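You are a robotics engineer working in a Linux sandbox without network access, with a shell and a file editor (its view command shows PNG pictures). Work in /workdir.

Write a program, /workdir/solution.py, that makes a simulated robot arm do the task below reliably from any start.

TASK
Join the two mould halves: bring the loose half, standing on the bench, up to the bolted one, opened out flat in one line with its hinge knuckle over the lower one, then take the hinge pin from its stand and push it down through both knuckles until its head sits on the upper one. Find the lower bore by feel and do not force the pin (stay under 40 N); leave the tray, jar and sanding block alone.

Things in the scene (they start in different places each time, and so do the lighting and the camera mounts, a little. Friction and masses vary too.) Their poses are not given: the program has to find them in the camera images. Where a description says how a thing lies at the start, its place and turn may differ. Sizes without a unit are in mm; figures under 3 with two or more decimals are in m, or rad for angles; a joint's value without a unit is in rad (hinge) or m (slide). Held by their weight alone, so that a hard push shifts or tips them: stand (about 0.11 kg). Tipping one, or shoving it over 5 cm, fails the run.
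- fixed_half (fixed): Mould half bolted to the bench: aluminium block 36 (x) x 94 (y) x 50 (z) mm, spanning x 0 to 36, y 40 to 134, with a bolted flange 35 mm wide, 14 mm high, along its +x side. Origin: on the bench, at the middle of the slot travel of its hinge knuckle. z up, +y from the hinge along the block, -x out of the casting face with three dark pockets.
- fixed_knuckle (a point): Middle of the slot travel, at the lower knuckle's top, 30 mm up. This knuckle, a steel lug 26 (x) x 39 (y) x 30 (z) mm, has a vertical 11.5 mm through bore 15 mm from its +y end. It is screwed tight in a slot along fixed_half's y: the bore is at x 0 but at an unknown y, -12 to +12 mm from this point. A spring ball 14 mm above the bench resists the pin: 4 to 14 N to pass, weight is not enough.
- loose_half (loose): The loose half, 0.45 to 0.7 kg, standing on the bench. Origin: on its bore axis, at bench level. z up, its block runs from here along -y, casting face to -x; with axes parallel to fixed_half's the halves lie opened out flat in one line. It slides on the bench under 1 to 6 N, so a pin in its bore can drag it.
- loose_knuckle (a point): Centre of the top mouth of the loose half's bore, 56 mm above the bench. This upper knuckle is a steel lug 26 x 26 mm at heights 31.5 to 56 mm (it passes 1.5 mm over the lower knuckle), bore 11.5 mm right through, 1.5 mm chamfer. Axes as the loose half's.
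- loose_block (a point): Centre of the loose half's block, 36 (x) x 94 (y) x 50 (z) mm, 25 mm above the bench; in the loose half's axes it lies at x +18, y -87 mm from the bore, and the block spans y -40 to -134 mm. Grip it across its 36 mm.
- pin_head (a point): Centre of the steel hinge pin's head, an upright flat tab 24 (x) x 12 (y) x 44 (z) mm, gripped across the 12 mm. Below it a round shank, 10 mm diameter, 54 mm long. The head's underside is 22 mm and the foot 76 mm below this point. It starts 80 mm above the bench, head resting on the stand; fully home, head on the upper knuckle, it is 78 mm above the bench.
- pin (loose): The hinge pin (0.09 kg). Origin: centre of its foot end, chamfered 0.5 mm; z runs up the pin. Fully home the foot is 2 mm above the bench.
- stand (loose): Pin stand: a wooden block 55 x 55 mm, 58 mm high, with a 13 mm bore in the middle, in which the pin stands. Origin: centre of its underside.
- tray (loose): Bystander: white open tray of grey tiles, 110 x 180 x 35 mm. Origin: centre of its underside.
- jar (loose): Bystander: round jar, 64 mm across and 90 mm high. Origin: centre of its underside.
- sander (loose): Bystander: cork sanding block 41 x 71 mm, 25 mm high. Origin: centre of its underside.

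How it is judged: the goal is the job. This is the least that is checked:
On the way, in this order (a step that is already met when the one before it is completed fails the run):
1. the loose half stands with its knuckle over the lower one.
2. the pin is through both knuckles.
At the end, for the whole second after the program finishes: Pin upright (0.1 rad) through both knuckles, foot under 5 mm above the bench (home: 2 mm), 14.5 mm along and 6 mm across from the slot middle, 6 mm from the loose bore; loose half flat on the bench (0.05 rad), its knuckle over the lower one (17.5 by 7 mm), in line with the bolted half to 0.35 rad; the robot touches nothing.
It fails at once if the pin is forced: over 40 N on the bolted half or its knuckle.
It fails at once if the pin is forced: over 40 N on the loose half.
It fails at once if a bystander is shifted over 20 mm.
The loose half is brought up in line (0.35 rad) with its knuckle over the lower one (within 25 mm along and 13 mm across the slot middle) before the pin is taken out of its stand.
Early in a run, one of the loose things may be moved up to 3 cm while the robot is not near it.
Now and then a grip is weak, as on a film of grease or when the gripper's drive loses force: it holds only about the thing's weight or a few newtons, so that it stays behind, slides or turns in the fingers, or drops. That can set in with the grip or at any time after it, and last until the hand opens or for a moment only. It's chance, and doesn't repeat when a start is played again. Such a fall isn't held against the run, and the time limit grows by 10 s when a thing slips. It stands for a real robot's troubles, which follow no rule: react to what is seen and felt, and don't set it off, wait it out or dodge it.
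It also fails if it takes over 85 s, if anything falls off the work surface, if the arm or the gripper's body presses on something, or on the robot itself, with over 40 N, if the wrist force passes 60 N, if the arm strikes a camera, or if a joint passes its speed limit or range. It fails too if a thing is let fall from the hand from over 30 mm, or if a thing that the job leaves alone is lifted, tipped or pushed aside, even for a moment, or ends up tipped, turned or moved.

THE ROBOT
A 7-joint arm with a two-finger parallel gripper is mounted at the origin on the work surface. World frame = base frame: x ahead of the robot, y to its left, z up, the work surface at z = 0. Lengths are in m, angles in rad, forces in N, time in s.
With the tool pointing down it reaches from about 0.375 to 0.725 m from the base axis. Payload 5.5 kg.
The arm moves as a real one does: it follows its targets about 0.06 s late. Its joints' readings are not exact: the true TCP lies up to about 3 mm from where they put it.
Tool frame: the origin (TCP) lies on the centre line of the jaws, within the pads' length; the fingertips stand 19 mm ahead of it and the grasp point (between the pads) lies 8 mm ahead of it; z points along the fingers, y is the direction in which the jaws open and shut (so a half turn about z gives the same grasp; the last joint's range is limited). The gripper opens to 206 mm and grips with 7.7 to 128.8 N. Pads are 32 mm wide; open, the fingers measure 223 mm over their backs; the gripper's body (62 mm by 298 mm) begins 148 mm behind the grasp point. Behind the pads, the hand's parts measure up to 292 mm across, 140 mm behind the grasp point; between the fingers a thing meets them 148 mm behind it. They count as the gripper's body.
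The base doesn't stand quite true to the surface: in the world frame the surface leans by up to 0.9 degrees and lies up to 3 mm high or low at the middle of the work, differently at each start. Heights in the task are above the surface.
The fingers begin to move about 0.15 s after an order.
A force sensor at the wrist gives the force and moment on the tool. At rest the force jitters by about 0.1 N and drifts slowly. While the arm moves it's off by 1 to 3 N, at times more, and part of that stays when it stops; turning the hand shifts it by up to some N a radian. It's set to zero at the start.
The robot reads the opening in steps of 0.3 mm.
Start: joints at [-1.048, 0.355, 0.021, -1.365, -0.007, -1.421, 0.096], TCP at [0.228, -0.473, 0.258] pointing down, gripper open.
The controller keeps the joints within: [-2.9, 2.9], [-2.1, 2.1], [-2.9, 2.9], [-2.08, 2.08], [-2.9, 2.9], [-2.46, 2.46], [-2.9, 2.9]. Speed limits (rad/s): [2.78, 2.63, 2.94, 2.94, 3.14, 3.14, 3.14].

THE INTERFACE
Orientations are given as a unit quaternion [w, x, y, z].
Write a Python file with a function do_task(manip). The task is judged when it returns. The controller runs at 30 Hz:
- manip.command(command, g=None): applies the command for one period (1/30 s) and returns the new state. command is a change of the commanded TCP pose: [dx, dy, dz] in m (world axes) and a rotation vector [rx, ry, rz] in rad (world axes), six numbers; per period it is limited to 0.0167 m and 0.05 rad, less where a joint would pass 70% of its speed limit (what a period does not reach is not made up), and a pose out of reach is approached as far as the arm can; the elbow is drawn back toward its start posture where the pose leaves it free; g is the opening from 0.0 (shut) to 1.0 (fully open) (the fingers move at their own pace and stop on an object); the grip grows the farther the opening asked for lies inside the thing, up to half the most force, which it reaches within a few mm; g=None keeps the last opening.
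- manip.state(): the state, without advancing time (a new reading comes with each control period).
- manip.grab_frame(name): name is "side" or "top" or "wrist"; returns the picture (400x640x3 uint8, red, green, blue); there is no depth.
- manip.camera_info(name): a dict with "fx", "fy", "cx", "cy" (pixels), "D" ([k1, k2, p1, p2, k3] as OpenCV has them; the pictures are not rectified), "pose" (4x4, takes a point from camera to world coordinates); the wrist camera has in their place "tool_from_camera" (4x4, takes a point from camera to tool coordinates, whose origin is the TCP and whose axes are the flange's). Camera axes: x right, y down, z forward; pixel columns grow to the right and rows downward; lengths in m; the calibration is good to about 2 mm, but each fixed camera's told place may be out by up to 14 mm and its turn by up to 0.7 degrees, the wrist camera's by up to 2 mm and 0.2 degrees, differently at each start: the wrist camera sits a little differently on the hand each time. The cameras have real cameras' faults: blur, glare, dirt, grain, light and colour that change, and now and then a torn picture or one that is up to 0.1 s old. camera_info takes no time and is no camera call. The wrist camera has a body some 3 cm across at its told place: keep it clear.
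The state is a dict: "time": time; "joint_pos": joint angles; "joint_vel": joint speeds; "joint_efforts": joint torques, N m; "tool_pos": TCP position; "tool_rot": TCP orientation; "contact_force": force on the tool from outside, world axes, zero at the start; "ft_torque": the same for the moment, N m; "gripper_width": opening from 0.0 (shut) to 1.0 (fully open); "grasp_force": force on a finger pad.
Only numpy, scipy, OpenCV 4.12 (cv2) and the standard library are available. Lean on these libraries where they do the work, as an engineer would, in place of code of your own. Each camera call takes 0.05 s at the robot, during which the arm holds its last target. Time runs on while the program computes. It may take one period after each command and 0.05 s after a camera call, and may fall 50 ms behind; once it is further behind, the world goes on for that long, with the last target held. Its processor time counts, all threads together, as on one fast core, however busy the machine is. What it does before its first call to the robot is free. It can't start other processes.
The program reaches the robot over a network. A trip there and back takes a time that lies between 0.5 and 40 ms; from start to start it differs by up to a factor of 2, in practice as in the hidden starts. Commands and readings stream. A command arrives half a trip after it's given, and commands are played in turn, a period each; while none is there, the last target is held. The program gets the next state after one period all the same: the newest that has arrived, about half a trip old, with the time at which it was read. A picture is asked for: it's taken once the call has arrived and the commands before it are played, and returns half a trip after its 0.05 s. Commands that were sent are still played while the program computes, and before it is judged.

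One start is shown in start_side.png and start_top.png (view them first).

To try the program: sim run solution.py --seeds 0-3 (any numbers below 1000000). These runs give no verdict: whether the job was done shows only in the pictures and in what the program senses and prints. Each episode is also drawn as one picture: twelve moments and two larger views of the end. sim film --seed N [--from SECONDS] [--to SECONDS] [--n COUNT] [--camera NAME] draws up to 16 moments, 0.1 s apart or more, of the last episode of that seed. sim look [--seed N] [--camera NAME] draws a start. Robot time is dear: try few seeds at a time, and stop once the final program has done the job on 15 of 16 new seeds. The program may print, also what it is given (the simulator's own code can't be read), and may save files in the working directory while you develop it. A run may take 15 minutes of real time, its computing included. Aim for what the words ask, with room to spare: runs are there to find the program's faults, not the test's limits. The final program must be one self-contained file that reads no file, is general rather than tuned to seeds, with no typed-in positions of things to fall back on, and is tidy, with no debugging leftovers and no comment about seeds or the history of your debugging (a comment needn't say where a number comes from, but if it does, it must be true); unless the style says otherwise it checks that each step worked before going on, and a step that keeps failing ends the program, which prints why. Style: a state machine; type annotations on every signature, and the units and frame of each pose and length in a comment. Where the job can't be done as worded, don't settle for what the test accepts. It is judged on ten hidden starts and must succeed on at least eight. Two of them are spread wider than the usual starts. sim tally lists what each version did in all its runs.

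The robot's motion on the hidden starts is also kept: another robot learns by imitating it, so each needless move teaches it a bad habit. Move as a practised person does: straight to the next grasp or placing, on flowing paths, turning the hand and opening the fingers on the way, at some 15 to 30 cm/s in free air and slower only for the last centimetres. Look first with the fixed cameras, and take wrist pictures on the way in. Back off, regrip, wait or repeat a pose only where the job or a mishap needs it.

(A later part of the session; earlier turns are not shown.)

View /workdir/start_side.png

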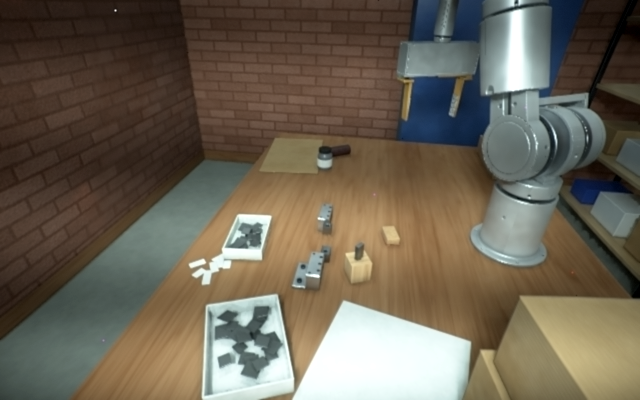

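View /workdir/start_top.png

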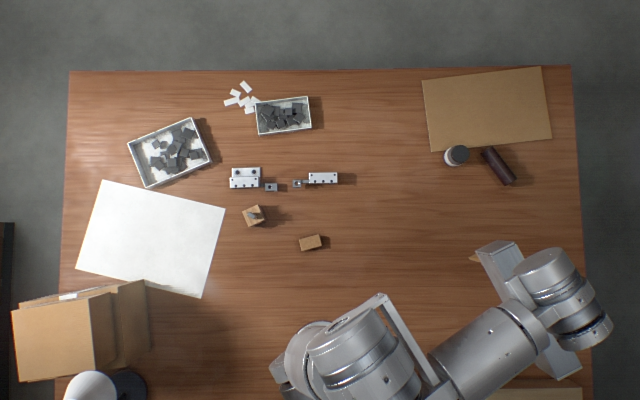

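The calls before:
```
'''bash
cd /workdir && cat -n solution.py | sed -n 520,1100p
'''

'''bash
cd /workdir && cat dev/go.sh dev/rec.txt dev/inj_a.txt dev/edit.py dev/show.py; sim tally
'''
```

```text
   520	
   521	    def finish(self, early: float = 0.0, healthy: Callable[[], bool] = lambda: True) -> bool:
   522	        """Play until early (s) before the last stroke's end; False as soon as the check fails."""
   523	        end = max((stroke.start + stroke.duration for stroke in self.strokes), default=0.0)
   524	        return self.run(end - early - self.clock, healthy)
   525	
   526	    def look(self) -> View:
   527	        """Take a wrist picture. The target leads before the call and catches up after it."""
   528	        self.tick(lead=PERIOD)
   529	        before = self.state
   530	        image = self.manip.grab_frame("wrist")
   531	        self.state = after = self.manip.state()
   532	        self.clock += 2 * PERIOD
   533	        early = 0.05 / max(after["time"] - before["time"], 0.05)   # the picture is 0.05 s older than `after`
   534	        rotation = Rotation.concatenate([tool_rotation(before), tool_rotation(after)]).mean([early, 1 - early])
   535	        tool = np.eye(4)
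   536	        tool[:3, :3] = rotation.as_matrix()
   537	        tool[:3, 3] = early * np.array(before["tool_pos"]) + (1 - early) * np.array(after["tool_pos"])
   538	        self.pictured = hand_pose(tool[:3, 3], rotation)
   539	        view = View(image, self.wrist, tool @ self.mount)
   540	        view.clear[HAND_ROW:] = 0
   541	        for solid, side in product((FINGER, CARRIAGE), (-1, 1)):
   542	            view.block(tool[:3, 3] + rotation.apply((solid + [0.0, self.width / 2, 0.0]) * [1, side, 1]))
   543	        return view
   544	
   545	    def look_from(self, name: str) -> View:
   546	        """Take a picture with a fixed camera."""
   547	        info = self.manip.camera_info(name)
   548	        return View(self.manip.grab_frame(name), info, np.array(info["pose"], float))
   549	
   550	
   551	# ---------------------------------------------------------------------------- the job
   552	
   553	WORK_CENTRE = np.array([0.52, 0.0, 0.0])   # m, world frame: middle of the bench within the arm's reach
   554	WORK_REACH = np.array([0.26, 0.56])        # m each way in world x and y
   555	WIDE_DOUBT = 0.07                          # m: how far a thing may be from where the top camera saw it
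   556	LEAN_DOUBT = 0.009                         # rad: how far the bench is likely to lean
   557	GOOD_FIT = 0.55                            # least score of a fit that is believed
   558	
   559	HALF_GRIP = np.array([18, -76, 56]) * MM   # TCP in the loose half's frame: at its weight, fingertips above the tray
   560	HALF_WIDTH, HALF_OPENING = 36 * MM, 56 * MM
   561	HALF_SQUEEZE = 0.45 * MM                   # ordered inside the block: a light grip
   562	HALF_LIFT = 6 * MM
   563	STAND_OFF = 65 * MM                        # between the bores: the lower one is in view and uncovered
   564	
   565	TAB_TOP = 98 * MM                          # above the pin's foot
   566	PIN_GRIP = 89 * MM                         # TCP above the pin's foot: the pads cover 28 mm of the tab
   567	TAB_WIDTH, PIN_OPENING = 12 * MM, 40 * MM
   568	PIN_SQUEEZE = 4 * MM                       # ordered inside the tab: a firm grip
   569	
   570	# Heights of the pin's foot above the bench.
   571	IN_STAND, CARRIED, UPPER_TOP, LOWER_TOP, HOME = 4 * MM, 88 * MM, 56 * MM, 30 * MM, 2 * MM
   572	# The pin's speed (mm/s) against its foot's height (mm): slow wherever it may touch down.
   573	FEED_HEIGHTS = (6, 12, 21, 26, 35, 42, 48, 52, 60, 70, 82)
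   574	FEED_SPEEDS = (9, 24, 24, 10, 10, 22, 22, 15, 15, 38, 65)
   575	TOUCH_FORCE, ENTRY_FORCE, BALL_FORCE, SEAT_FORCE = 5.0, 9.0, 18.0, 6.0
   576	BORE_PLAY = 0.75 * MM                      # of the shank in a bore, each way
   577	
   578	MOST_VISITS, MOST_PROBES = 6, 25           # to any one state, and to one that feels for a bore
   579	TIME_LIMIT = 80.0
   580	
   581	
   582	class State(Enum):
   583	    LOOK = auto()
   584	    SURVEY = auto()
   585	    REACH_HALF = auto()
   586	    GRIP_HALF = auto()
   587	    SIGHT_KNUCKLES = auto()
   588	    DRAW_NEARER = auto()
   589	    CARRY_HALF = auto()
   590	    SET_DOWN_HALF = auto()
   591	    RELEASE_HALF = auto()
   592	    REACH_PIN = auto()
   593	    GRIP_PIN = auto()
   594	    CARRY_PIN = auto()
   595	    AIM_PIN = auto()
   596	    ENTER_UPPER_BORE = auto()
   597	    ENTER_LOWER_BORE = auto()
   598	    FEEL_FOR_BORE = auto()
   599	    PRESS_HOME = auto()
   600	    REGRIP_PIN = auto()
   601	    FIND_LOST_PIN = auto()
   602	    WITHDRAW = auto()
   603	    DONE = auto()
   604	
   605	
   606	class Probing:
   607	    """What the touches beside a bore say about where the foot is (m from the TCP, along hand x and y)."""
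   608	
   609	    CELL = 0.25 * MM
   610	
   611	    def __init__(self, expected: Array, play: float) -> None:
   612	        """play (m) is how far off the foot may be and still go in."""
   613	        steps = np.arange(-32, 33) * self.CELL
   614	        errors = np.dstack(np.meshgrid(steps, steps))
   615	        self.places, self.play = expected + errors, play
   616	        self.belief = (1 + np.sum((errors / [1.4 * play, play]) ** 2, axis=2)) ** -2.5
   617	
   618	    def after_miss(self, bore: Array) -> Array:
   619	        """Rule out that the foot is at the bore's place, and return its likeliest place now."""
   620	        self.belief[np.linalg.norm(self.places - bore, axis=2) < self.play] *= 0.1
   621	        chances = cv2.GaussianBlur(self.belief, (0, 0), 0.5 * self.play / self.CELL)
   622	        return self.places[np.unravel_index(np.argmax(chances), chances.shape)]
   623	
   624	
   625	class GiveUp(Exception):
   626	    """The job can't go on; the message says why."""
   627	
   628	
   629	class Job:
   630	    """The state machine. Each state is the method of its name, which returns the next state."""
   631	
   632	    def __init__(self, manip: Any) -> None:
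   633	        self.arm = Arm(manip)
   634	        self.visits = dict.fromkeys(State, 0)
   635	        self.overview: Optional[View] = None   # the top camera's picture
   636	        self.fixed: Optional[Pose] = None
   637	        self.loose: Optional[Pose] = None
   638	        self.lower: Optional[Pose] = None      # the lower lug
   639	        self.pin: Optional[Pose] = None        # while it isn't in the hand
   640	        self.slot: Optional[float] = None      # m along the fixed half's y: where the lower bore is
   641	        self.joined = False                    # the loose half stands over the lower knuckle
   642	        self.grip_height = 0.0                 # m, world z: the TCP when it gripped the standing half
   643	        self.foot = np.zeros(3)                # m: the held pin's foot from the TCP, along hand x, y and world z
   644	        self.tab_ahead = 0.0                   # m: the middle of its top from the TCP, along hand x ...
   645	        self.tab_height = 0.0                  # ... and world z, as the wrist camera saw it
   646	        self.stand_heights: list[float] = []   # m, world z: the standing pin's foot, by each picture
   647	        self.probing: Optional[Probing] = None
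   648	        self.tare = np.zeros(3)                # N, world axes: the force read when nothing is touched
   649	
   650	    def run(self) -> None:
   651	        """Step through the states until the job is done."""
   652	        state = State.LOOK
   653	        while state is not State.DONE:
   654	            self.visits[state] += 1
   655	            probes = state in (State.ENTER_UPPER_BORE, State.FEEL_FOR_BORE)
   656	            if self.visits[state] > (MOST_PROBES if probes else MOST_VISITS):
   657	                raise GiveUp(f"{state.name} keeps failing")
   658	            if self.arm.state["time"] > TIME_LIMIT:
   659	                raise GiveUp(f"out of time before {state.name}")
   660	            state = getattr(self, state.name.lower())()
   661	
   662	    def setback(self, what: str, then: State) -> State:
   663	        """Report a step that didn't work and name the state that deals with it."""
   664	        print(f"{self.arm.state['time']:.1f} s: {what}; next {then.name}")
   665	        return then
   666	
   667	    # ------------------------------------------------------------------------ finding things
   668	
   669	    def find_halves(self, view: View) -> None:
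   670	        """Search a wide picture for whichever half is still missing."""
   671	        def find(shape: Shape, centre: Array, reach: Array) -> Optional[Pose]:
   672	            rough = search(view, shape, centre, reach, np.arange(36) * np.pi / 18, 5.5 * MM)
   673	            pose, = view.fit([(shape, rough)], 2 * MM)
   674	            return pose if pose.score > 0.65 and rough.score > 0.35 else None
   675	
   676	        if self.fixed is None:
   677	            self.fixed = find(FIXED + LOWER_LUG, WORK_CENTRE, WORK_REACH)
   678	        if self.fixed is not None and self.loose is None:
   679	            view.block(self.fixed.to_world(box(-3, 74, 37, 137, 0, 50)))
   680	            self.loose = (find(LOOSE, self.fixed.to_world([0.0, -0.15, 0.0]), np.full(2, 0.15))
   681	                          or find(LOOSE, WORK_CENTRE, WORK_REACH))
   682	
   683	    def find_pin(self, view: View, least_score: float) -> None:
   684	        """Search a wide picture for the pin in its stand, away from the halves."""
   685	        halves = np.r_[self.fixed.to_world(FIXED.points), self.loose.to_world(LOOSE.points)]
   686	        for pin in search_pin(view, WORK_CENTRE + UP * IN_STAND, WORK_REACH, 3.5 * MM):
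   687	            if pin.score > least_score and np.linalg.norm((halves - pin.pos)[:, :2], axis=1).min() > 25 * MM:
   688	                self.pin = pin
   689	                return
   690	
   691	    def look(self) -> State:
   692	        """Find the halves with the top camera."""
   693	        self.overview = self.arm.look_from("top")
   694	        self.find_halves(self.overview)
   695	        if self.loose is not None:
   696	            return State.REACH_HALF
   697	        return self.setback("a half isn't in the top picture", State.LOOK if self.visits[State.LOOK] < 3 else State.SURVEY)
   698	
   699	    def survey(self) -> State:
   700	        """Look over the bench from high up with the wrist camera for what is missing."""
   701	        arm = self.arm
   702	        radius, offset = ((0.43, 0.2), (0.56, 0.0), (0.45, -0.3), (0.48, 0.6))[(self.visits[State.SURVEY] - 1) % 4]
   703	        bearing = offset + (np.arctan2(self.fixed.pos[1], self.fixed.pos[0]) if self.fixed else 0.0)
   704	        self.travel(np.array([radius * np.cos(bearing), radius * np.sin(bearing), 0.26, bearing]), PIN_OPENING)
   705	        arm.finish()
   706	        view = arm.look()
   707	        if self.joined:
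   708	            self.find_pin(view, 0.6)
   709	            if self.pin is not None:
   710	                return State.REACH_PIN
   711	        else:
   712	            self.find_halves(view)
   713	            if self.loose is not None:
   714	                return State.REACH_HALF
   715	        return self.setback("still not found", State.SURVEY)
   716	
   717	    def sight_halves(self, view: View, reach: float) -> bool:
   718	        """Update the joined halves from a wrist picture, each within reach (m) of where it was.
   719	
   720	        If glare hides one half it is moved along with the other. True if both were seen.
   721	        """
   722	        rough = [(LOOSE, search_near(view, LOOSE, self.loose, reach, 0.06 + 4 * reach)),
   723	                 (FIXED, search_near(view, FIXED, self.fixed, reach))]
   724	        loose, fixed = view.fit(rough, 4 * MM, LEAN_DOUBT)
   725	        both = min(loose.score, fixed.score) > GOOD_FIT
   726	        if not both:
   727	            better = int(fixed.score > loose.score)
   728	            seen, = view.fit([rough[better]], 3 * MM)
   729	            if seen.score < GOOD_FIT:
   730	                return False
   731	            shift = seen.pos - (self.loose, self.fixed)[better].pos
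   732	            loose, fixed = (replace(half, pos=half.pos + shift) for half in (self.loose, self.fixed))
   733	        elif self.slot is None:
   734	            self.slot = float(fixed.to_local(loose.pos)[1])
   735	        self.loose, self.fixed = loose, fixed
   736	        self.lower = replace(fixed, pos=fixed.to_world([0.0, self.slot or 0.0, 0.0]))
   737	        return both
   738	
   739	    # ------------------------------------------------------------------------ reaching
   740	
   741	    def travel(self, goal: Array, opening: float) -> None:
   742	        """Start towards a hand pose, setting the opening (m) on the way; a low hand rises first."""
   743	        arm = self.arm
   744	        way = goal - arm.goal
   745	        duration = travel_time(way)
   746	        if way[2] > 0:
   747	            arm.move_by(way * HEIGHT, RAMP + way[2] / CRUISE)
   748	            arm.move_by(way * LEVEL, duration, 0.35)
   749	            arm.run(0.6)
   750	        else:
   751	            arm.move_by(way * LEVEL, duration)
   752	            arm.move_by(way * HEIGHT, duration, 0.3 * RAMP)
   753	        arm.opening = opening
   754	
   755	    def reach(self, guess: Array, opening: float, aim: Callable[[View, float], Optional[Array]]) -> bool:
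   756	        """Bring the open fingers round a thing, steering by wrist pictures on the way in.
   757	
   758	        guess is the hand pose of the grasp. aim gives a better one from a picture and from how far
   759	        (m) the thing may be from where it was last seen. Ends just before the hand comes to rest.
   760	        """
   761	        arm = self.arm
   762	        way = (guess - arm.goal) * [1, 1, 0, 0]
   763	        short = way * min(1.0, 0.02 / max(np.linalg.norm(way), MM))   # so that corrections carry on forward
   764	        self.travel(guess + HEIGHT * 0.085 - short, opening)
   765	        arm.finish(early=0.55)
   766	        doubt = WIDE_DOUBT
   767	        for _ in range(6):
   768	            grasp = aim(arm.look(), doubt)
   769	            if grasp is None:
   770	                doubt = WIDE_DOUBT
   771	                arm.run(0.3)
   772	                continue
   773	            way = grasp - arm.goal
   774	            if doubt < WIDE_DOUBT and np.linalg.norm(way[:2]) < 9 * MM and abs(way[3]) < 0.15:
   775	                arm.move_by(way * LEVEL, 0.45)
   776	                arm.move_by(way * HEIGHT, 1.0)
   777	                arm.finish(early=0.15)
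   778	                return True
   779	            duration = travel_time(way * LEVEL) + 0.1
   780	            arm.move_by(way * LEVEL, duration)
   781	            arm.move_by(HEIGHT * (way[2] + 0.045), duration + 0.2)
   782	            arm.run(duration - 0.1)
   783	            doubt = 0.025
   784	        return False
   785	
   786	    def grip(self, width: float, squeeze: float) -> bool:
   787	        """Close on a thing of this width (m), ordering squeeze (m) less; True if it is there."""
< truncated lines 269-330 >
...  view.block(self.loose.to_world(UPPER_LUG_SOLID))
   850	        bench = self.loose.pos[2] - (arm.pictured[2] - self.grip_height)
   851	        rough = search_near(view, LOWER_LUG, replace(self.fixed, pos=np.r_[self.fixed.pos[:2], bench]), 0.045)
   852	        lower, = view.fit([(LOWER_LUG, rough)], MM)
   853	        if (rough.score + lower.score) / 2 > GOOD_FIT and view.sees(view.project(lower.to_world(LOWER_LUG.points))).mean() > 0.7:
   854	            self.lower = replace(lower, yaw=self.fixed.yaw)
   855	            return State.CARRY_HALF
   856	        if level_distance(self.loose.pos, self.fixed.pos) > STAND_OFF + 10 * MM:
   857	            return State.DRAW_NEARER
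   858	        return self.setback("the lower knuckle isn't seen", State.SIGHT_KNUCKLES)
   859	
   860	    def half_in_hand(self) -> Pose:
   861	        """Where the loose half is if it sits in the pads as it should."""
   862	        yaw = self.arm.pose[3] - np.pi / 2
   863	        return Pose(self.arm.pose[:3] - turned(HALF_GRIP, yaw), yaw)
   864	
   865	    def has_half(self) -> bool:
   866	        """Whether the block is between the pads and, once it is lifted, they bear its weight."""
   867	        arm = self.arm
   868	        lifted = arm.pose[2] > self.grip_height + 4 * MM
   869	        return arm.state["grasp_force"] > 0.5 and not (lifted and (arm.steady_force - self.tare)[2] > -1.8)
   870	
   871	    def swing_half(self, goal: Pose, early: float) -> bool:
   872	        """Lift the half just clear, swing it into line and run it along to the goal.
   873	
   874	        Returns early (s) before it gets there, or False, braking, as soon as it slips.
   875	        """
   876	        arm = self.arm
   877	        turn = wrapped(goal.yaw - self.loose.yaw)
   878	        way = goal.pos + turned(arm.pictured[:3] - self.loose.pos, turn) - arm.goal[:3]
   879	        axis = turned([0.0, 1.0, 0.0], goal.yaw)
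   880	        along, across = np.r_[axis * (way @ axis), 0.0], np.r_[way - axis * (way @ axis), turn] * LEVEL
   881	        duration = max(travel_time(along), travel_time(across)) + 0.3
   882	        arm.move_by(HEIGHT * (self.grip_height + HALF_LIFT - arm.goal[2]), 0.45)
   883	        arm.move_by(across, 0.8 * duration, 0.2)
   884	        arm.move_by(along, duration, 0.25)
   885	        if arm.finish(early, self.has_half):
   886	            return True
   887	        arm.brake()
   888	        return False
   889	
   890	    def draw_nearer(self) -> State:
   891	        """Carry the half part of the way, until the lower knuckle is in the wrist camera's view."""
   892	        if self.swing_half(replace(self.fixed, pos=self.fixed.to_world([0.0, -STAND_OFF, 0.0])), -0.2):
   893	            return State.SIGHT_KNUCKLES
   894	        return self.setback("the half slipped in the pads", State.SET_DOWN_HALF)
   895	
   896	    def carry_half(self) -> State:
   897	        """Carry the half until its bore is over the lower one."""
   898	        if self.swing_half(self.lower, 0.55):
   899	            return State.SET_DOWN_HALF
   900	        return self.setback("the half slipped in the pads", State.SET_DOWN_HALF)
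   901	
   902	    def set_down_half(self) -> State:
   903	        """Lower the half, while the carry runs out, until the bench takes its weight."""
   904	        arm = self.arm
   905	        self.tare = arm.steady_force
   906	        while self.push() < 3.5 and arm.pose[2] > self.grip_height - 3.5 * MM and arm.state["time"] < TIME_LIMIT:
   907	            arm.sink(8 * MM)
   908	        arm.origin[2] += arm.pose[2] - arm.sent[2]
   909	        arm.finish()
   910	        arm.stop_sinking()
   911	        return State.RELEASE_HALF
   912	
   913	    def release_half(self) -> State:
   914	        """Let go of the half and check that its knuckle is over the lower one."""
   915	        arm = self.arm
   916	        if self.visits[State.RELEASE_HALF] == 1:
   917	            arm.opening = HALF_OPENING
   918	            arm.tick()
   919	            self.find_pin(self.overview, 0.6)   # while the fingers get moving
   920	        self.let_go(HALF_OPENING)
   921	        self.loose = self.half_in_hand()
   922	        for doubt in (0.012, 0.04, 0.08):
   923	            view = arm.look()
   924	            loose, = view.fit([(LOOSE, search_near(view, LOOSE, self.loose, doubt, 5 * doubt))], 3 * MM)
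   925	            if loose.score > GOOD_FIT:
   926	                break
   927	        else:
   928	            return self.setback("the half can't be seen", State.REACH_HALF)
   929	        self.loose = loose
   930	
   931	        goal = self.lower or self.fixed
   932	        miss = level_distance(loose.pos, goal.pos)
   933	        if miss > 3 * MM or abs(wrapped(loose.yaw - goal.yaw)) > 0.08:
   934	            way = self.half_grasp() - arm.goal
   935	            between_pads = abs(turned(way[:3], -arm.pose[3])[1]) < 5 * MM and abs(way[3]) < 0.15
   936	            if between_pads:
   937	                arm.move_by(way, travel_time(way))
   938	                arm.finish(early=0.15)
   939	            return self.setback(f"the half stands {miss / MM:.0f} mm off", State.GRIP_HALF if between_pads else State.REACH_HALF)
   940	
   941	        self.joined = True
   942	        seen_from_top = self.fixed
   943	        loose, fixed = view.fit([(LOOSE, loose), (FIXED, search_near(view, FIXED, self.lower, 16 * MM))], 3 * MM, LEAN_DOUBT)
   944	        if fixed.score > GOOD_FIT and abs(fixed.to_local(self.lower.pos)[0]) < 2 * MM:
   945	            self.loose, self.fixed = loose, replace(fixed, yaw=self.lower.yaw)
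   946	            self.slot = float(fixed.to_local(self.lower.pos)[1])
   947	        else:
   948	            self.fixed = self.lower
   949	        if self.pin is None:
   950	            return self.setback("the pin isn't in the top picture", State.SURVEY)
   951	        self.pin = replace(self.pin, pos=self.pin.pos + self.fixed.pos - seen_from_top.pos)
   952	        return State.REACH_PIN
   953	
   954	    # ------------------------------------------------------------------------ the pin
   955	
   956	    def sight_pin(self, view: View, doubt: float) -> bool:
   957	        """Update the pin in its stand from a wrist picture; it is within doubt (m) of where it was."""
   958	        rough = search_pin(view, self.pin.pos, np.full(2, doubt), max(MM, doubt / 30))[0]
   959	        pin, = view.fit([(TAB, rough)], 0.1 * MM)
   960	        if (rough.score + pin.score) / 2 < 0.5:
   961	            return False
   962	        # The stand's apparent size gives its height, and that tells some more of the bench's lean.
   963	        stand, = view.fit([(STAND, search(view, STAND, pin.pos, np.full(2, 4 * MM), np.arange(18) * np.pi / 36, MM))], 0.02)
   964	        expected = self.loose.bench_at(pin.pos)[2] + IN_STAND
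   965	        if stand.score > 0.75 and abs(stand.pos[2] - expected) < 12 * MM:
   966	            self.stand_heights.append(float(stand.pos[2]))
   967	        surprise = np.median([expected, *self.stand_heights]) - expected
   968	        gain = (pin.pos - self.loose.pos)[:2] * LEAN_DOUBT ** 2
   969	        lean = self.loose.lean + surprise * gain / (gain @ (pin.pos - self.loose.pos)[:2] + (1.5 * MM) ** 2)
   970	        ray = pin.pos + UP * TAB_TOP - view.centre
   971	        top = view.centre + ray * (expected + surprise + TAB_TOP - view.centre[2]) / ray[2]
   972	        self.pin = Pose(top - TAB_TOP * np.r_[-lean, 1.0], pin.yaw, lean)
   973	        return True
   974	
   975	    def reach_pin(self) -> State:
   976	        """Go to the pin in its stand, with the camera away from the base."""
   977	        self.pin = replace(self.pin, pos=self.loose.bench_at(self.pin.pos) + UP * IN_STAND)
   978	        yaw = self.arm.goal[3] if self.visits[State.GRIP_PIN] else 0.2 + 0.5 * np.arctan2(self.pin.pos[1], self.pin.pos[0])
   979	        yaw += wrapped(self.pin.yaw - yaw, np.pi)
   980	
   981	        def grasp() -> Array:
   982	            return np.r_[self.pin.to_world(UP * PIN_GRIP), yaw + wrapped(self.pin.yaw - yaw, np.pi)]
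   983	
   984	        if self.reach(grasp(), PIN_OPENING, lambda view, doubt: grasp() if self.sight_pin(view, doubt) else None):
   985	            return State.GRIP_PIN
   986	        self.pin = None
   987	        return self.setback("the pin isn't under the hand", State.SURVEY)
   988	
   989	    def grip_pin(self) -> State:
   990	        """Note where the tab is between the open fingers, and grip it."""
   991	        arm = self.arm
   992	        arm.finish()
   993	        arm.opening = TAB_WIDTH - PIN_SQUEEZE
   994	        self.sight_pin(arm.look(), 6 * MM)
   995	        if not self.grip(TAB_WIDTH, PIN_SQUEEZE):
   996	            self.let_go(PIN_OPENING)
   997	            return self.setback("the tab isn't between the pads", State.REACH_PIN)
   998	        self.foot = turned(self.pin.pos - arm.pose[:3], -arm.pose[3]) * [1, 0, 1]
   999	        self.tab_ahead = float(turned(self.pin.to_world(UP * TAB_TOP) - self.pin.pos, -arm.pose[3])[0]) + self.foot[0]
  1000	        self.tab_height = self.foot[2] + TAB_TOP
  1001	        self.probing = None
  1002	        return State.CARRY_PIN
  1003	
  1004	    def has_pin(self) -> bool:
  1005	        """Whether the tab is still between the pads."""
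  1006	        return self.arm.width > TAB_WIDTH - 2 * MM
  1007	
  1008	    def foot_at(self, hand: Array) -> Array:
  1009	        """Where the held pin's foot is (m, world frame) with the hand at this pose."""
  1010	        return hand[:3] + turned(self.foot, hand[3])
  1011	
  1012	    def foot_height(self, hand: Optional[Array] = None) -> float:
  1013	        """The foot's height (m) above the bench at the hinge, at this hand pose or else as read."""
  1014	        return float(self.foot_at(self.arm.pose if hand is None else hand)[2] - self.lower.pos[2])
  1015	
  1016	    def check_slip(self, view: View, down: float, up: float) -> bool:
  1017	        """Follow the pin if a picture shows that it has slid in the pads, up to so far (m) down or up."""
  1018	        hand = self.arm.pictured
  1019	        held = Pose(hand[:3] + turned([self.tab_ahead, 0.0, self.tab_height - TAB_TOP], hand[3]), hand[3])
  1020	        slip = pin_rise(view, held, -down, up)
  1021	        if slip is None or abs(slip) < 5 * MM:
  1022	            return False
  1023	        self.foot[2] += slip
  1024	        self.tab_height += slip
  1025	        return True
  1026	
  1027	    def steer_foot(self, point: Array) -> None:
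  1028	        """Start the foot sideways to above a point (m, world frame); wait for it if that is far."""
  1029	        way = np.r_[point - self.foot_at(self.arm.goal), 0.0] * LEVEL
  1030	        length = float(np.linalg.norm(way))
  1031	        self.arm.move_by(way, 0.4 + 3 * np.sqrt(length))
  1032	        if length > 0.25 * self.foot_height() - 8 * MM:
  1033	            self.arm.finish(early=0.25)
  1034	
  1035	    def push(self) -> float:
  1036	        """The force (N) with which the hand presses down."""
  1037	        return float((self.arm.force - self.tare)[2])
  1038	
  1039	    def feed(self, floor: float, limit: float) -> bool:
  1040	        """Lower the pin until its foot is floor (m) above the bench; False if limit (N) stops it first."""
  1041	        arm = self.arm
  1042	        lowest_hand = self.lower.pos[2] + UPPER_TOP + FINGERTIP + 4 * MM
  1043	        while self.foot_height() > floor and arm.pose[2] > lowest_hand and self.has_pin():
  1044	            if self.push() > limit or arm.state["time"] > TIME_LIMIT:
  1045	                arm.stop_sinking()
  1046	                return False
  1047	            heights = np.array([self.foot_height(), self.foot_height(arm.sent)]) / MM
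  1048	            arm.sink(np.interp(heights, FEED_HEIGHTS, FEED_SPEEDS).min() * MM)
  1049	        return True
  1050	
  1051	    def back_off(self, bore: Array, top: float, play: float) -> None:
  1052	        """After touching a knuckle's top (m above the bench) beside its bore (m, world frame), lift
  1053	        the foot just clear and change the guess of where it is. play (m) is the miss the bore forgives."""
  1054	        arm = self.arm
  1055	        if self.probing is None:
  1056	            rise = top - self.foot_height()
  1057	            if top > LOWER_TOP and abs(rise) < 8 * MM:   # the tab was that much nearer on the camera's line of sight
  1058	                self.foot[0] += rise * (arm.mount[0, 3] - self.tab_ahead) / (-arm.mount[2, 3] - self.tab_height)
  1059	            self.foot[2] += rise
  1060	            self.probing = Probing(self.foot[:2].copy(), play)
  1061	        self.foot[:2] = self.probing.after_miss(turned(bore - arm.pose[:3], -arm.pose[3])[:2])
  1062	        clear = arm.pose[2] + (4 * MM if top > LOWER_TOP else MM)
  1063	        arm.move_by(HEIGHT * (clear + 1.5 * MM - arm.goal[2]), 0.3)
  1064	        arm.run(1.2, lambda: arm.pose[2] < clear)
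  1065	
  1066	    def carry_pin(self) -> State:
  1067	        """Draw the pin from its stand and bring it over the hinge, turning to see both halves."""
  1068	        arm = self.arm
  1069	        turn = wrapped(self.lower.yaw - arm.goal[3])
  1070	        turn -= np.clip(turn, -0.4, 0.4)
  1071	        way = np.r_[self.loose.pos + UP * CARRIED - self.foot_at(arm.goal + [0, 0, 0, turn]), turn]
  1072	        arm.move_by(way * HEIGHT, 1.1)
  1073	        arm.move_by(way * LEVEL, travel_time(way * LEVEL), 0.8)
  1074	        if not arm.finish(0.25, self.has_pin):
  1075	            return self.setback("the pin slipped from the pads", State.FIND_LOST_PIN)
  1076	        return State.AIM_PIN
  1077	
  1078	    def aim_pin(self) -> State:
  1079	        """Check how the pin hangs in the hand, and start it down towards the upper bore."""
  1080	        arm = self.arm
  1081	        view = arm.look()
  1082	        if self.check_slip(view, 30 * MM, 5 * MM):
  1083	            print("the pin has slid in the pads")
  1084	        before = self.loose, self.fixed, self.lower
  1085	        if not self.sight_halves(view, 0.02 if self.visits[State.AIM_PIN] == 1 else 0.045) and self.visits[State.AIM_PIN] < 3:
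  1086	            self.loose, self.fixed, self.lower = before
  1087	            arm.run(0.15)
  1088	            return self.setback("the halves aren't both seen", State.AIM_PIN)
  1089	        self.steer_foot(self.loose.to_world(UP * UPPER_TOP))
  1090	        self.tare = arm.steady_force
  1091	        self.feed(UPPER_TOP + 14 * MM, ENTRY_FORCE)
  1092	        return State.ENTER_UPPER_BORE
  1093	
  1094	    def enter_upper_bore(self) -> State:
  1095	        """Take a last look, and lower the pin into the upper bore."""
  1096	        arm = self.arm
  1097	        view = arm.look()
  1098	        self.check_slip(view, 15 * MM, 15 * MM)
  1099	        self.sight_halves(view, 0.012)
  1100	        bore = self.loose.to_world(UP * UPPER_TOP)
```

```text
#!/bin/bash
# usage: go.sh seeds [extra python lines file]
cd /workdir; cat solution.py dev/rec.txt $2 > dev/try.py; sim run dev/try.py --seeds $1

_task = do_task
np.set_printoptions(precision=1, suppress=True)
_EV=[]
_NAMES={id(LOOSE):'L',id(FIXED):'F',id(LOWER_LUG):'lug',id(TAB):'tab',id(STAND):'stand'}
_fit=View.fit
def _f(self,s,*a,**k):
    r=_fit(self,s,*a,**k)
    _EV.append(('fit',len(_R[0].frames)-1,[(_NAMES.get(id(sh),'?'),vars(g),vars(p)) for (sh,g),p in zip(s,r)],self.rotation,self.centre,self.clear.copy()))
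    if VERBOSE: print('   pic%d'%(len(_R[0].frames)-1),' | '.join('%s %s %.3f r%.2f s%.2f'%(_NAMES.get(id(sh),'?'),p.pos*1e3,p.yaw,g.score,p.score) for (sh,g),p in zip(s,r)), r[0].lean*1e3 if r[0].lean.any() else '')
    return r
View.fit=_f
_pr=pin_rise
def pin_rise(v,p,a,b):
    r=_pr(v,p,a,b); _EV.append(('rise',len(_R[0].frames)-1,vars(p),a,b,r,v.rotation,v.centre))
    if VERBOSE: print('   rise',r and round(r*1e3,1))
    return r
def _wrap(n):
    f=getattr(Job,n)
    def g(self):
        t0=self.arm.state['time'];i0=len(_R[0].log);r=f(self)
        F=np.array([l[2]['contact_force'] for l in _R[0].log[max(i0-1,0):]] or [np.zeros(3)])
        _EV.append(('state',n,t0,self.arm.state['time']))
        x=''
        if n in('aim_pin','regrip_pin','enter_upper_bore','enter_lower_bore','feel_for_bore','press_home','grip_pin'): x='foot %s h %.1f'%(self.foot*1e3,self.foot_height()*1e3)
        if n=='release_half': x='placed %s slot %s'%((self.loose.pos-(self.lower or self.fixed).pos)*1e3,self.slot and round(self.slot*1e3,1))
        if n=='sight_knuckles': x='grip %.0f mounty %.1f'%(self.arm.state['grasp_force'],(self.arm.mount[1,3]-self.arm.wrist['tool_from_camera'][1][3])*1e3)
        if VERBOSE or x: print('%.1f %s dFz %.0f..%.0f %s'%(t0,n,F[:,2].min()-F[0,2],F[:,2].max()-F[0,2],x))
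        return r
    setattr(Job,n,g)
_R=[None]
class _Rec:
    def __init__(s, m): s.m=m; s.log=[]; s.frames=[]; s.infos={n:m.camera_info(n) for n in ('top','side','wrist')}
    def state(s): return s.m.state()
    def camera_info(s,n): return s.m.camera_info(n)
    def command(s,c,g=None):
        st=s.m.command(c,g); s.log.append((np.array(c),g,st)); return st
    def grab_frame(s,n):
        b=s.m.state(); im=s.m.grab_frame(n); s.frames.append((n,im,b,s.m.state())); return im
def do_task(manip):
    import pickle, zlib
    for st in State:
        if st is not State.DONE: _wrap(st.name.lower())
    r=_R[0]=_Rec(manip)
    try: _task(r)
    finally:
        key='%06x'%(zlib.crc32(np.array(r.infos['top']['pose']).tobytes())>>8)+TAG; print('KEY',key)
        pickle.dump((r.infos,r.frames,r.log),open('/workdir/dev/data/run_%s.pkl'%key,'wb'))
        pickle.dump(_EV,open('/workdir/dev/data/ev_%s.pkl'%key,'wb'))
VERBOSE=True; TAG=''
# fault injection: lug hidden at first, half's grip fails early in the carry, pin stays in the stand, pin aim off
TAG='a'
_cmd=_Rec.command; _J={}
def _c(s,c,g=None):
    j=_J.get('job'); t=s.m.state()['time']
    if j and j.visits[State.CARRY_HALF]==1 and j.visits[State.RELEASE_HALF]==0:
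        _J.setdefault('t1',t)
        if t>_J['t1']+.5: g=35.97e-3/FULL_OPENING
    if j and j.visits[State.CARRY_PIN]==1 and j.visits[State.FIND_LOST_PIN]==0:
        _J.setdefault('z',s.m.state()['tool_pos'][2])
        if s.m.state()['tool_pos'][2]<_J['z']+.02: g=13e-3/FULL_OPENING
    return _cmd(s,c,g)
_Rec.command=_c
_i=Job.__init__
def _ii(self,m): _i(self,m); _J['job']=self
Job.__init__=_ii
_l=Arm.look
def _ll(self):
    v=_l(self)
    if _J['job'].visits[State.SIGHT_KNUCKLES]==1 and not _J['job'].visits[State.DRAW_NEARER]: v.clear[:45]=0
    return v
Arm.look=_ll
_cp=Job.carry_pin
def _cpp(self):
    self.foot[0]+=.004; return _cp(self)
Job.carry_pin=_cpp
s=open('/workdir/solution.py').read()
def rep(a,b,n=1):
    global s
    assert s.count(a)==n,(a,s.count(a)); s=s.replace(a,b)
def between(a,b,new):
    global s
    assert s.count(a)==1,(a,s.count(a)); i=s.index(a);j=s.index(b,i);s=s[:i]+new+s[j:]
def save(): open('/workdir/solution.py','w').write(s)
import pickle,sys,cv2,numpy as np
np.set_printoptions(precision=1,suppress=True,linewidth=200)
infos,fr,log=pickle.load(open('data/run_%s.pkl'%sys.argv[1],'rb'))
if len(sys.argv)>2:
    a,b,k=float(sys.argv[2]),float(sys.argv[3]),int(sys.argv[4])
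    cmd=np.cumsum([l[0][:3] for l in log],0)+log[0][2]['tool_pos']
    for i,(c,g,s) in enumerate(log):
        if a<=s['time']<=b and i%k==0: print('%.2f'%s['time'],s['tool_pos']*1e3,(s['tool_pos']-cmd[i])*1e3,s['contact_force'],(s['ft_torque']*100).round(0),'%.1f %.1f %.0f'%(g*206,s['gripper_width']*206,s['grasp_force']))
else:
    w=[cv2.putText(cv2.resize(f[1][:300,120:480,::-1],None,fx=4/3,fy=4/3,interpolation=cv2.INTER_CUBIC),'%d %.2f'%(i,f[3]['time']),(5,20),0,.7,(255,0,0),2) for i,f in enumerate(fr) if f[0]=='wrist']
    while len(w)%4: w.append(w[0]*0)
    cv2.imwrite('m0.png',np.vstack([np.hstack(w[i:i+4]) for i in range(0,len(w),4)]))
version 1, dev/probe0.py: 1 runs, on seeds 0; peak wrist force 0 N, highest fall 0 mm, largest shift of a thing to be left alone 0 mm
version 2, dev/probe1.py: 1 runs, on seeds 0; peak wrist force 5 N, highest fall 0 mm, largest shift of a thing to be left alone 0 mm
version 3, dev/try0.py: 1 runs, on seeds 1; peak wrist force 59 N, highest fall 0 mm, largest shift of a thing to be left alone 1 mm
version 4, dev/try.py: 1 runs, on seeds 1; peak wrist force 29 N, highest fall 0 mm, largest shift of a thing to be left alone 1 mm
version 5, dev/try.py: 4 runs, on seeds 0,2-4; peak wrist force 29 N, highest fall 5 mm, largest shift of a thing to be left alone 2 mm
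version 6, dev/try.py: 5 runs, on seeds 0,3-6; peak wrist force 28 N, highest fall 0 mm, largest shift of a thing to be left alone 2 mm
version 7, dev/try.py: 1 runs, on seeds 7; peak wrist force 34 N, highest fall 0 mm, largest shift of a thing to be left alone 1 mm
The program as it stands hasn't run.
```

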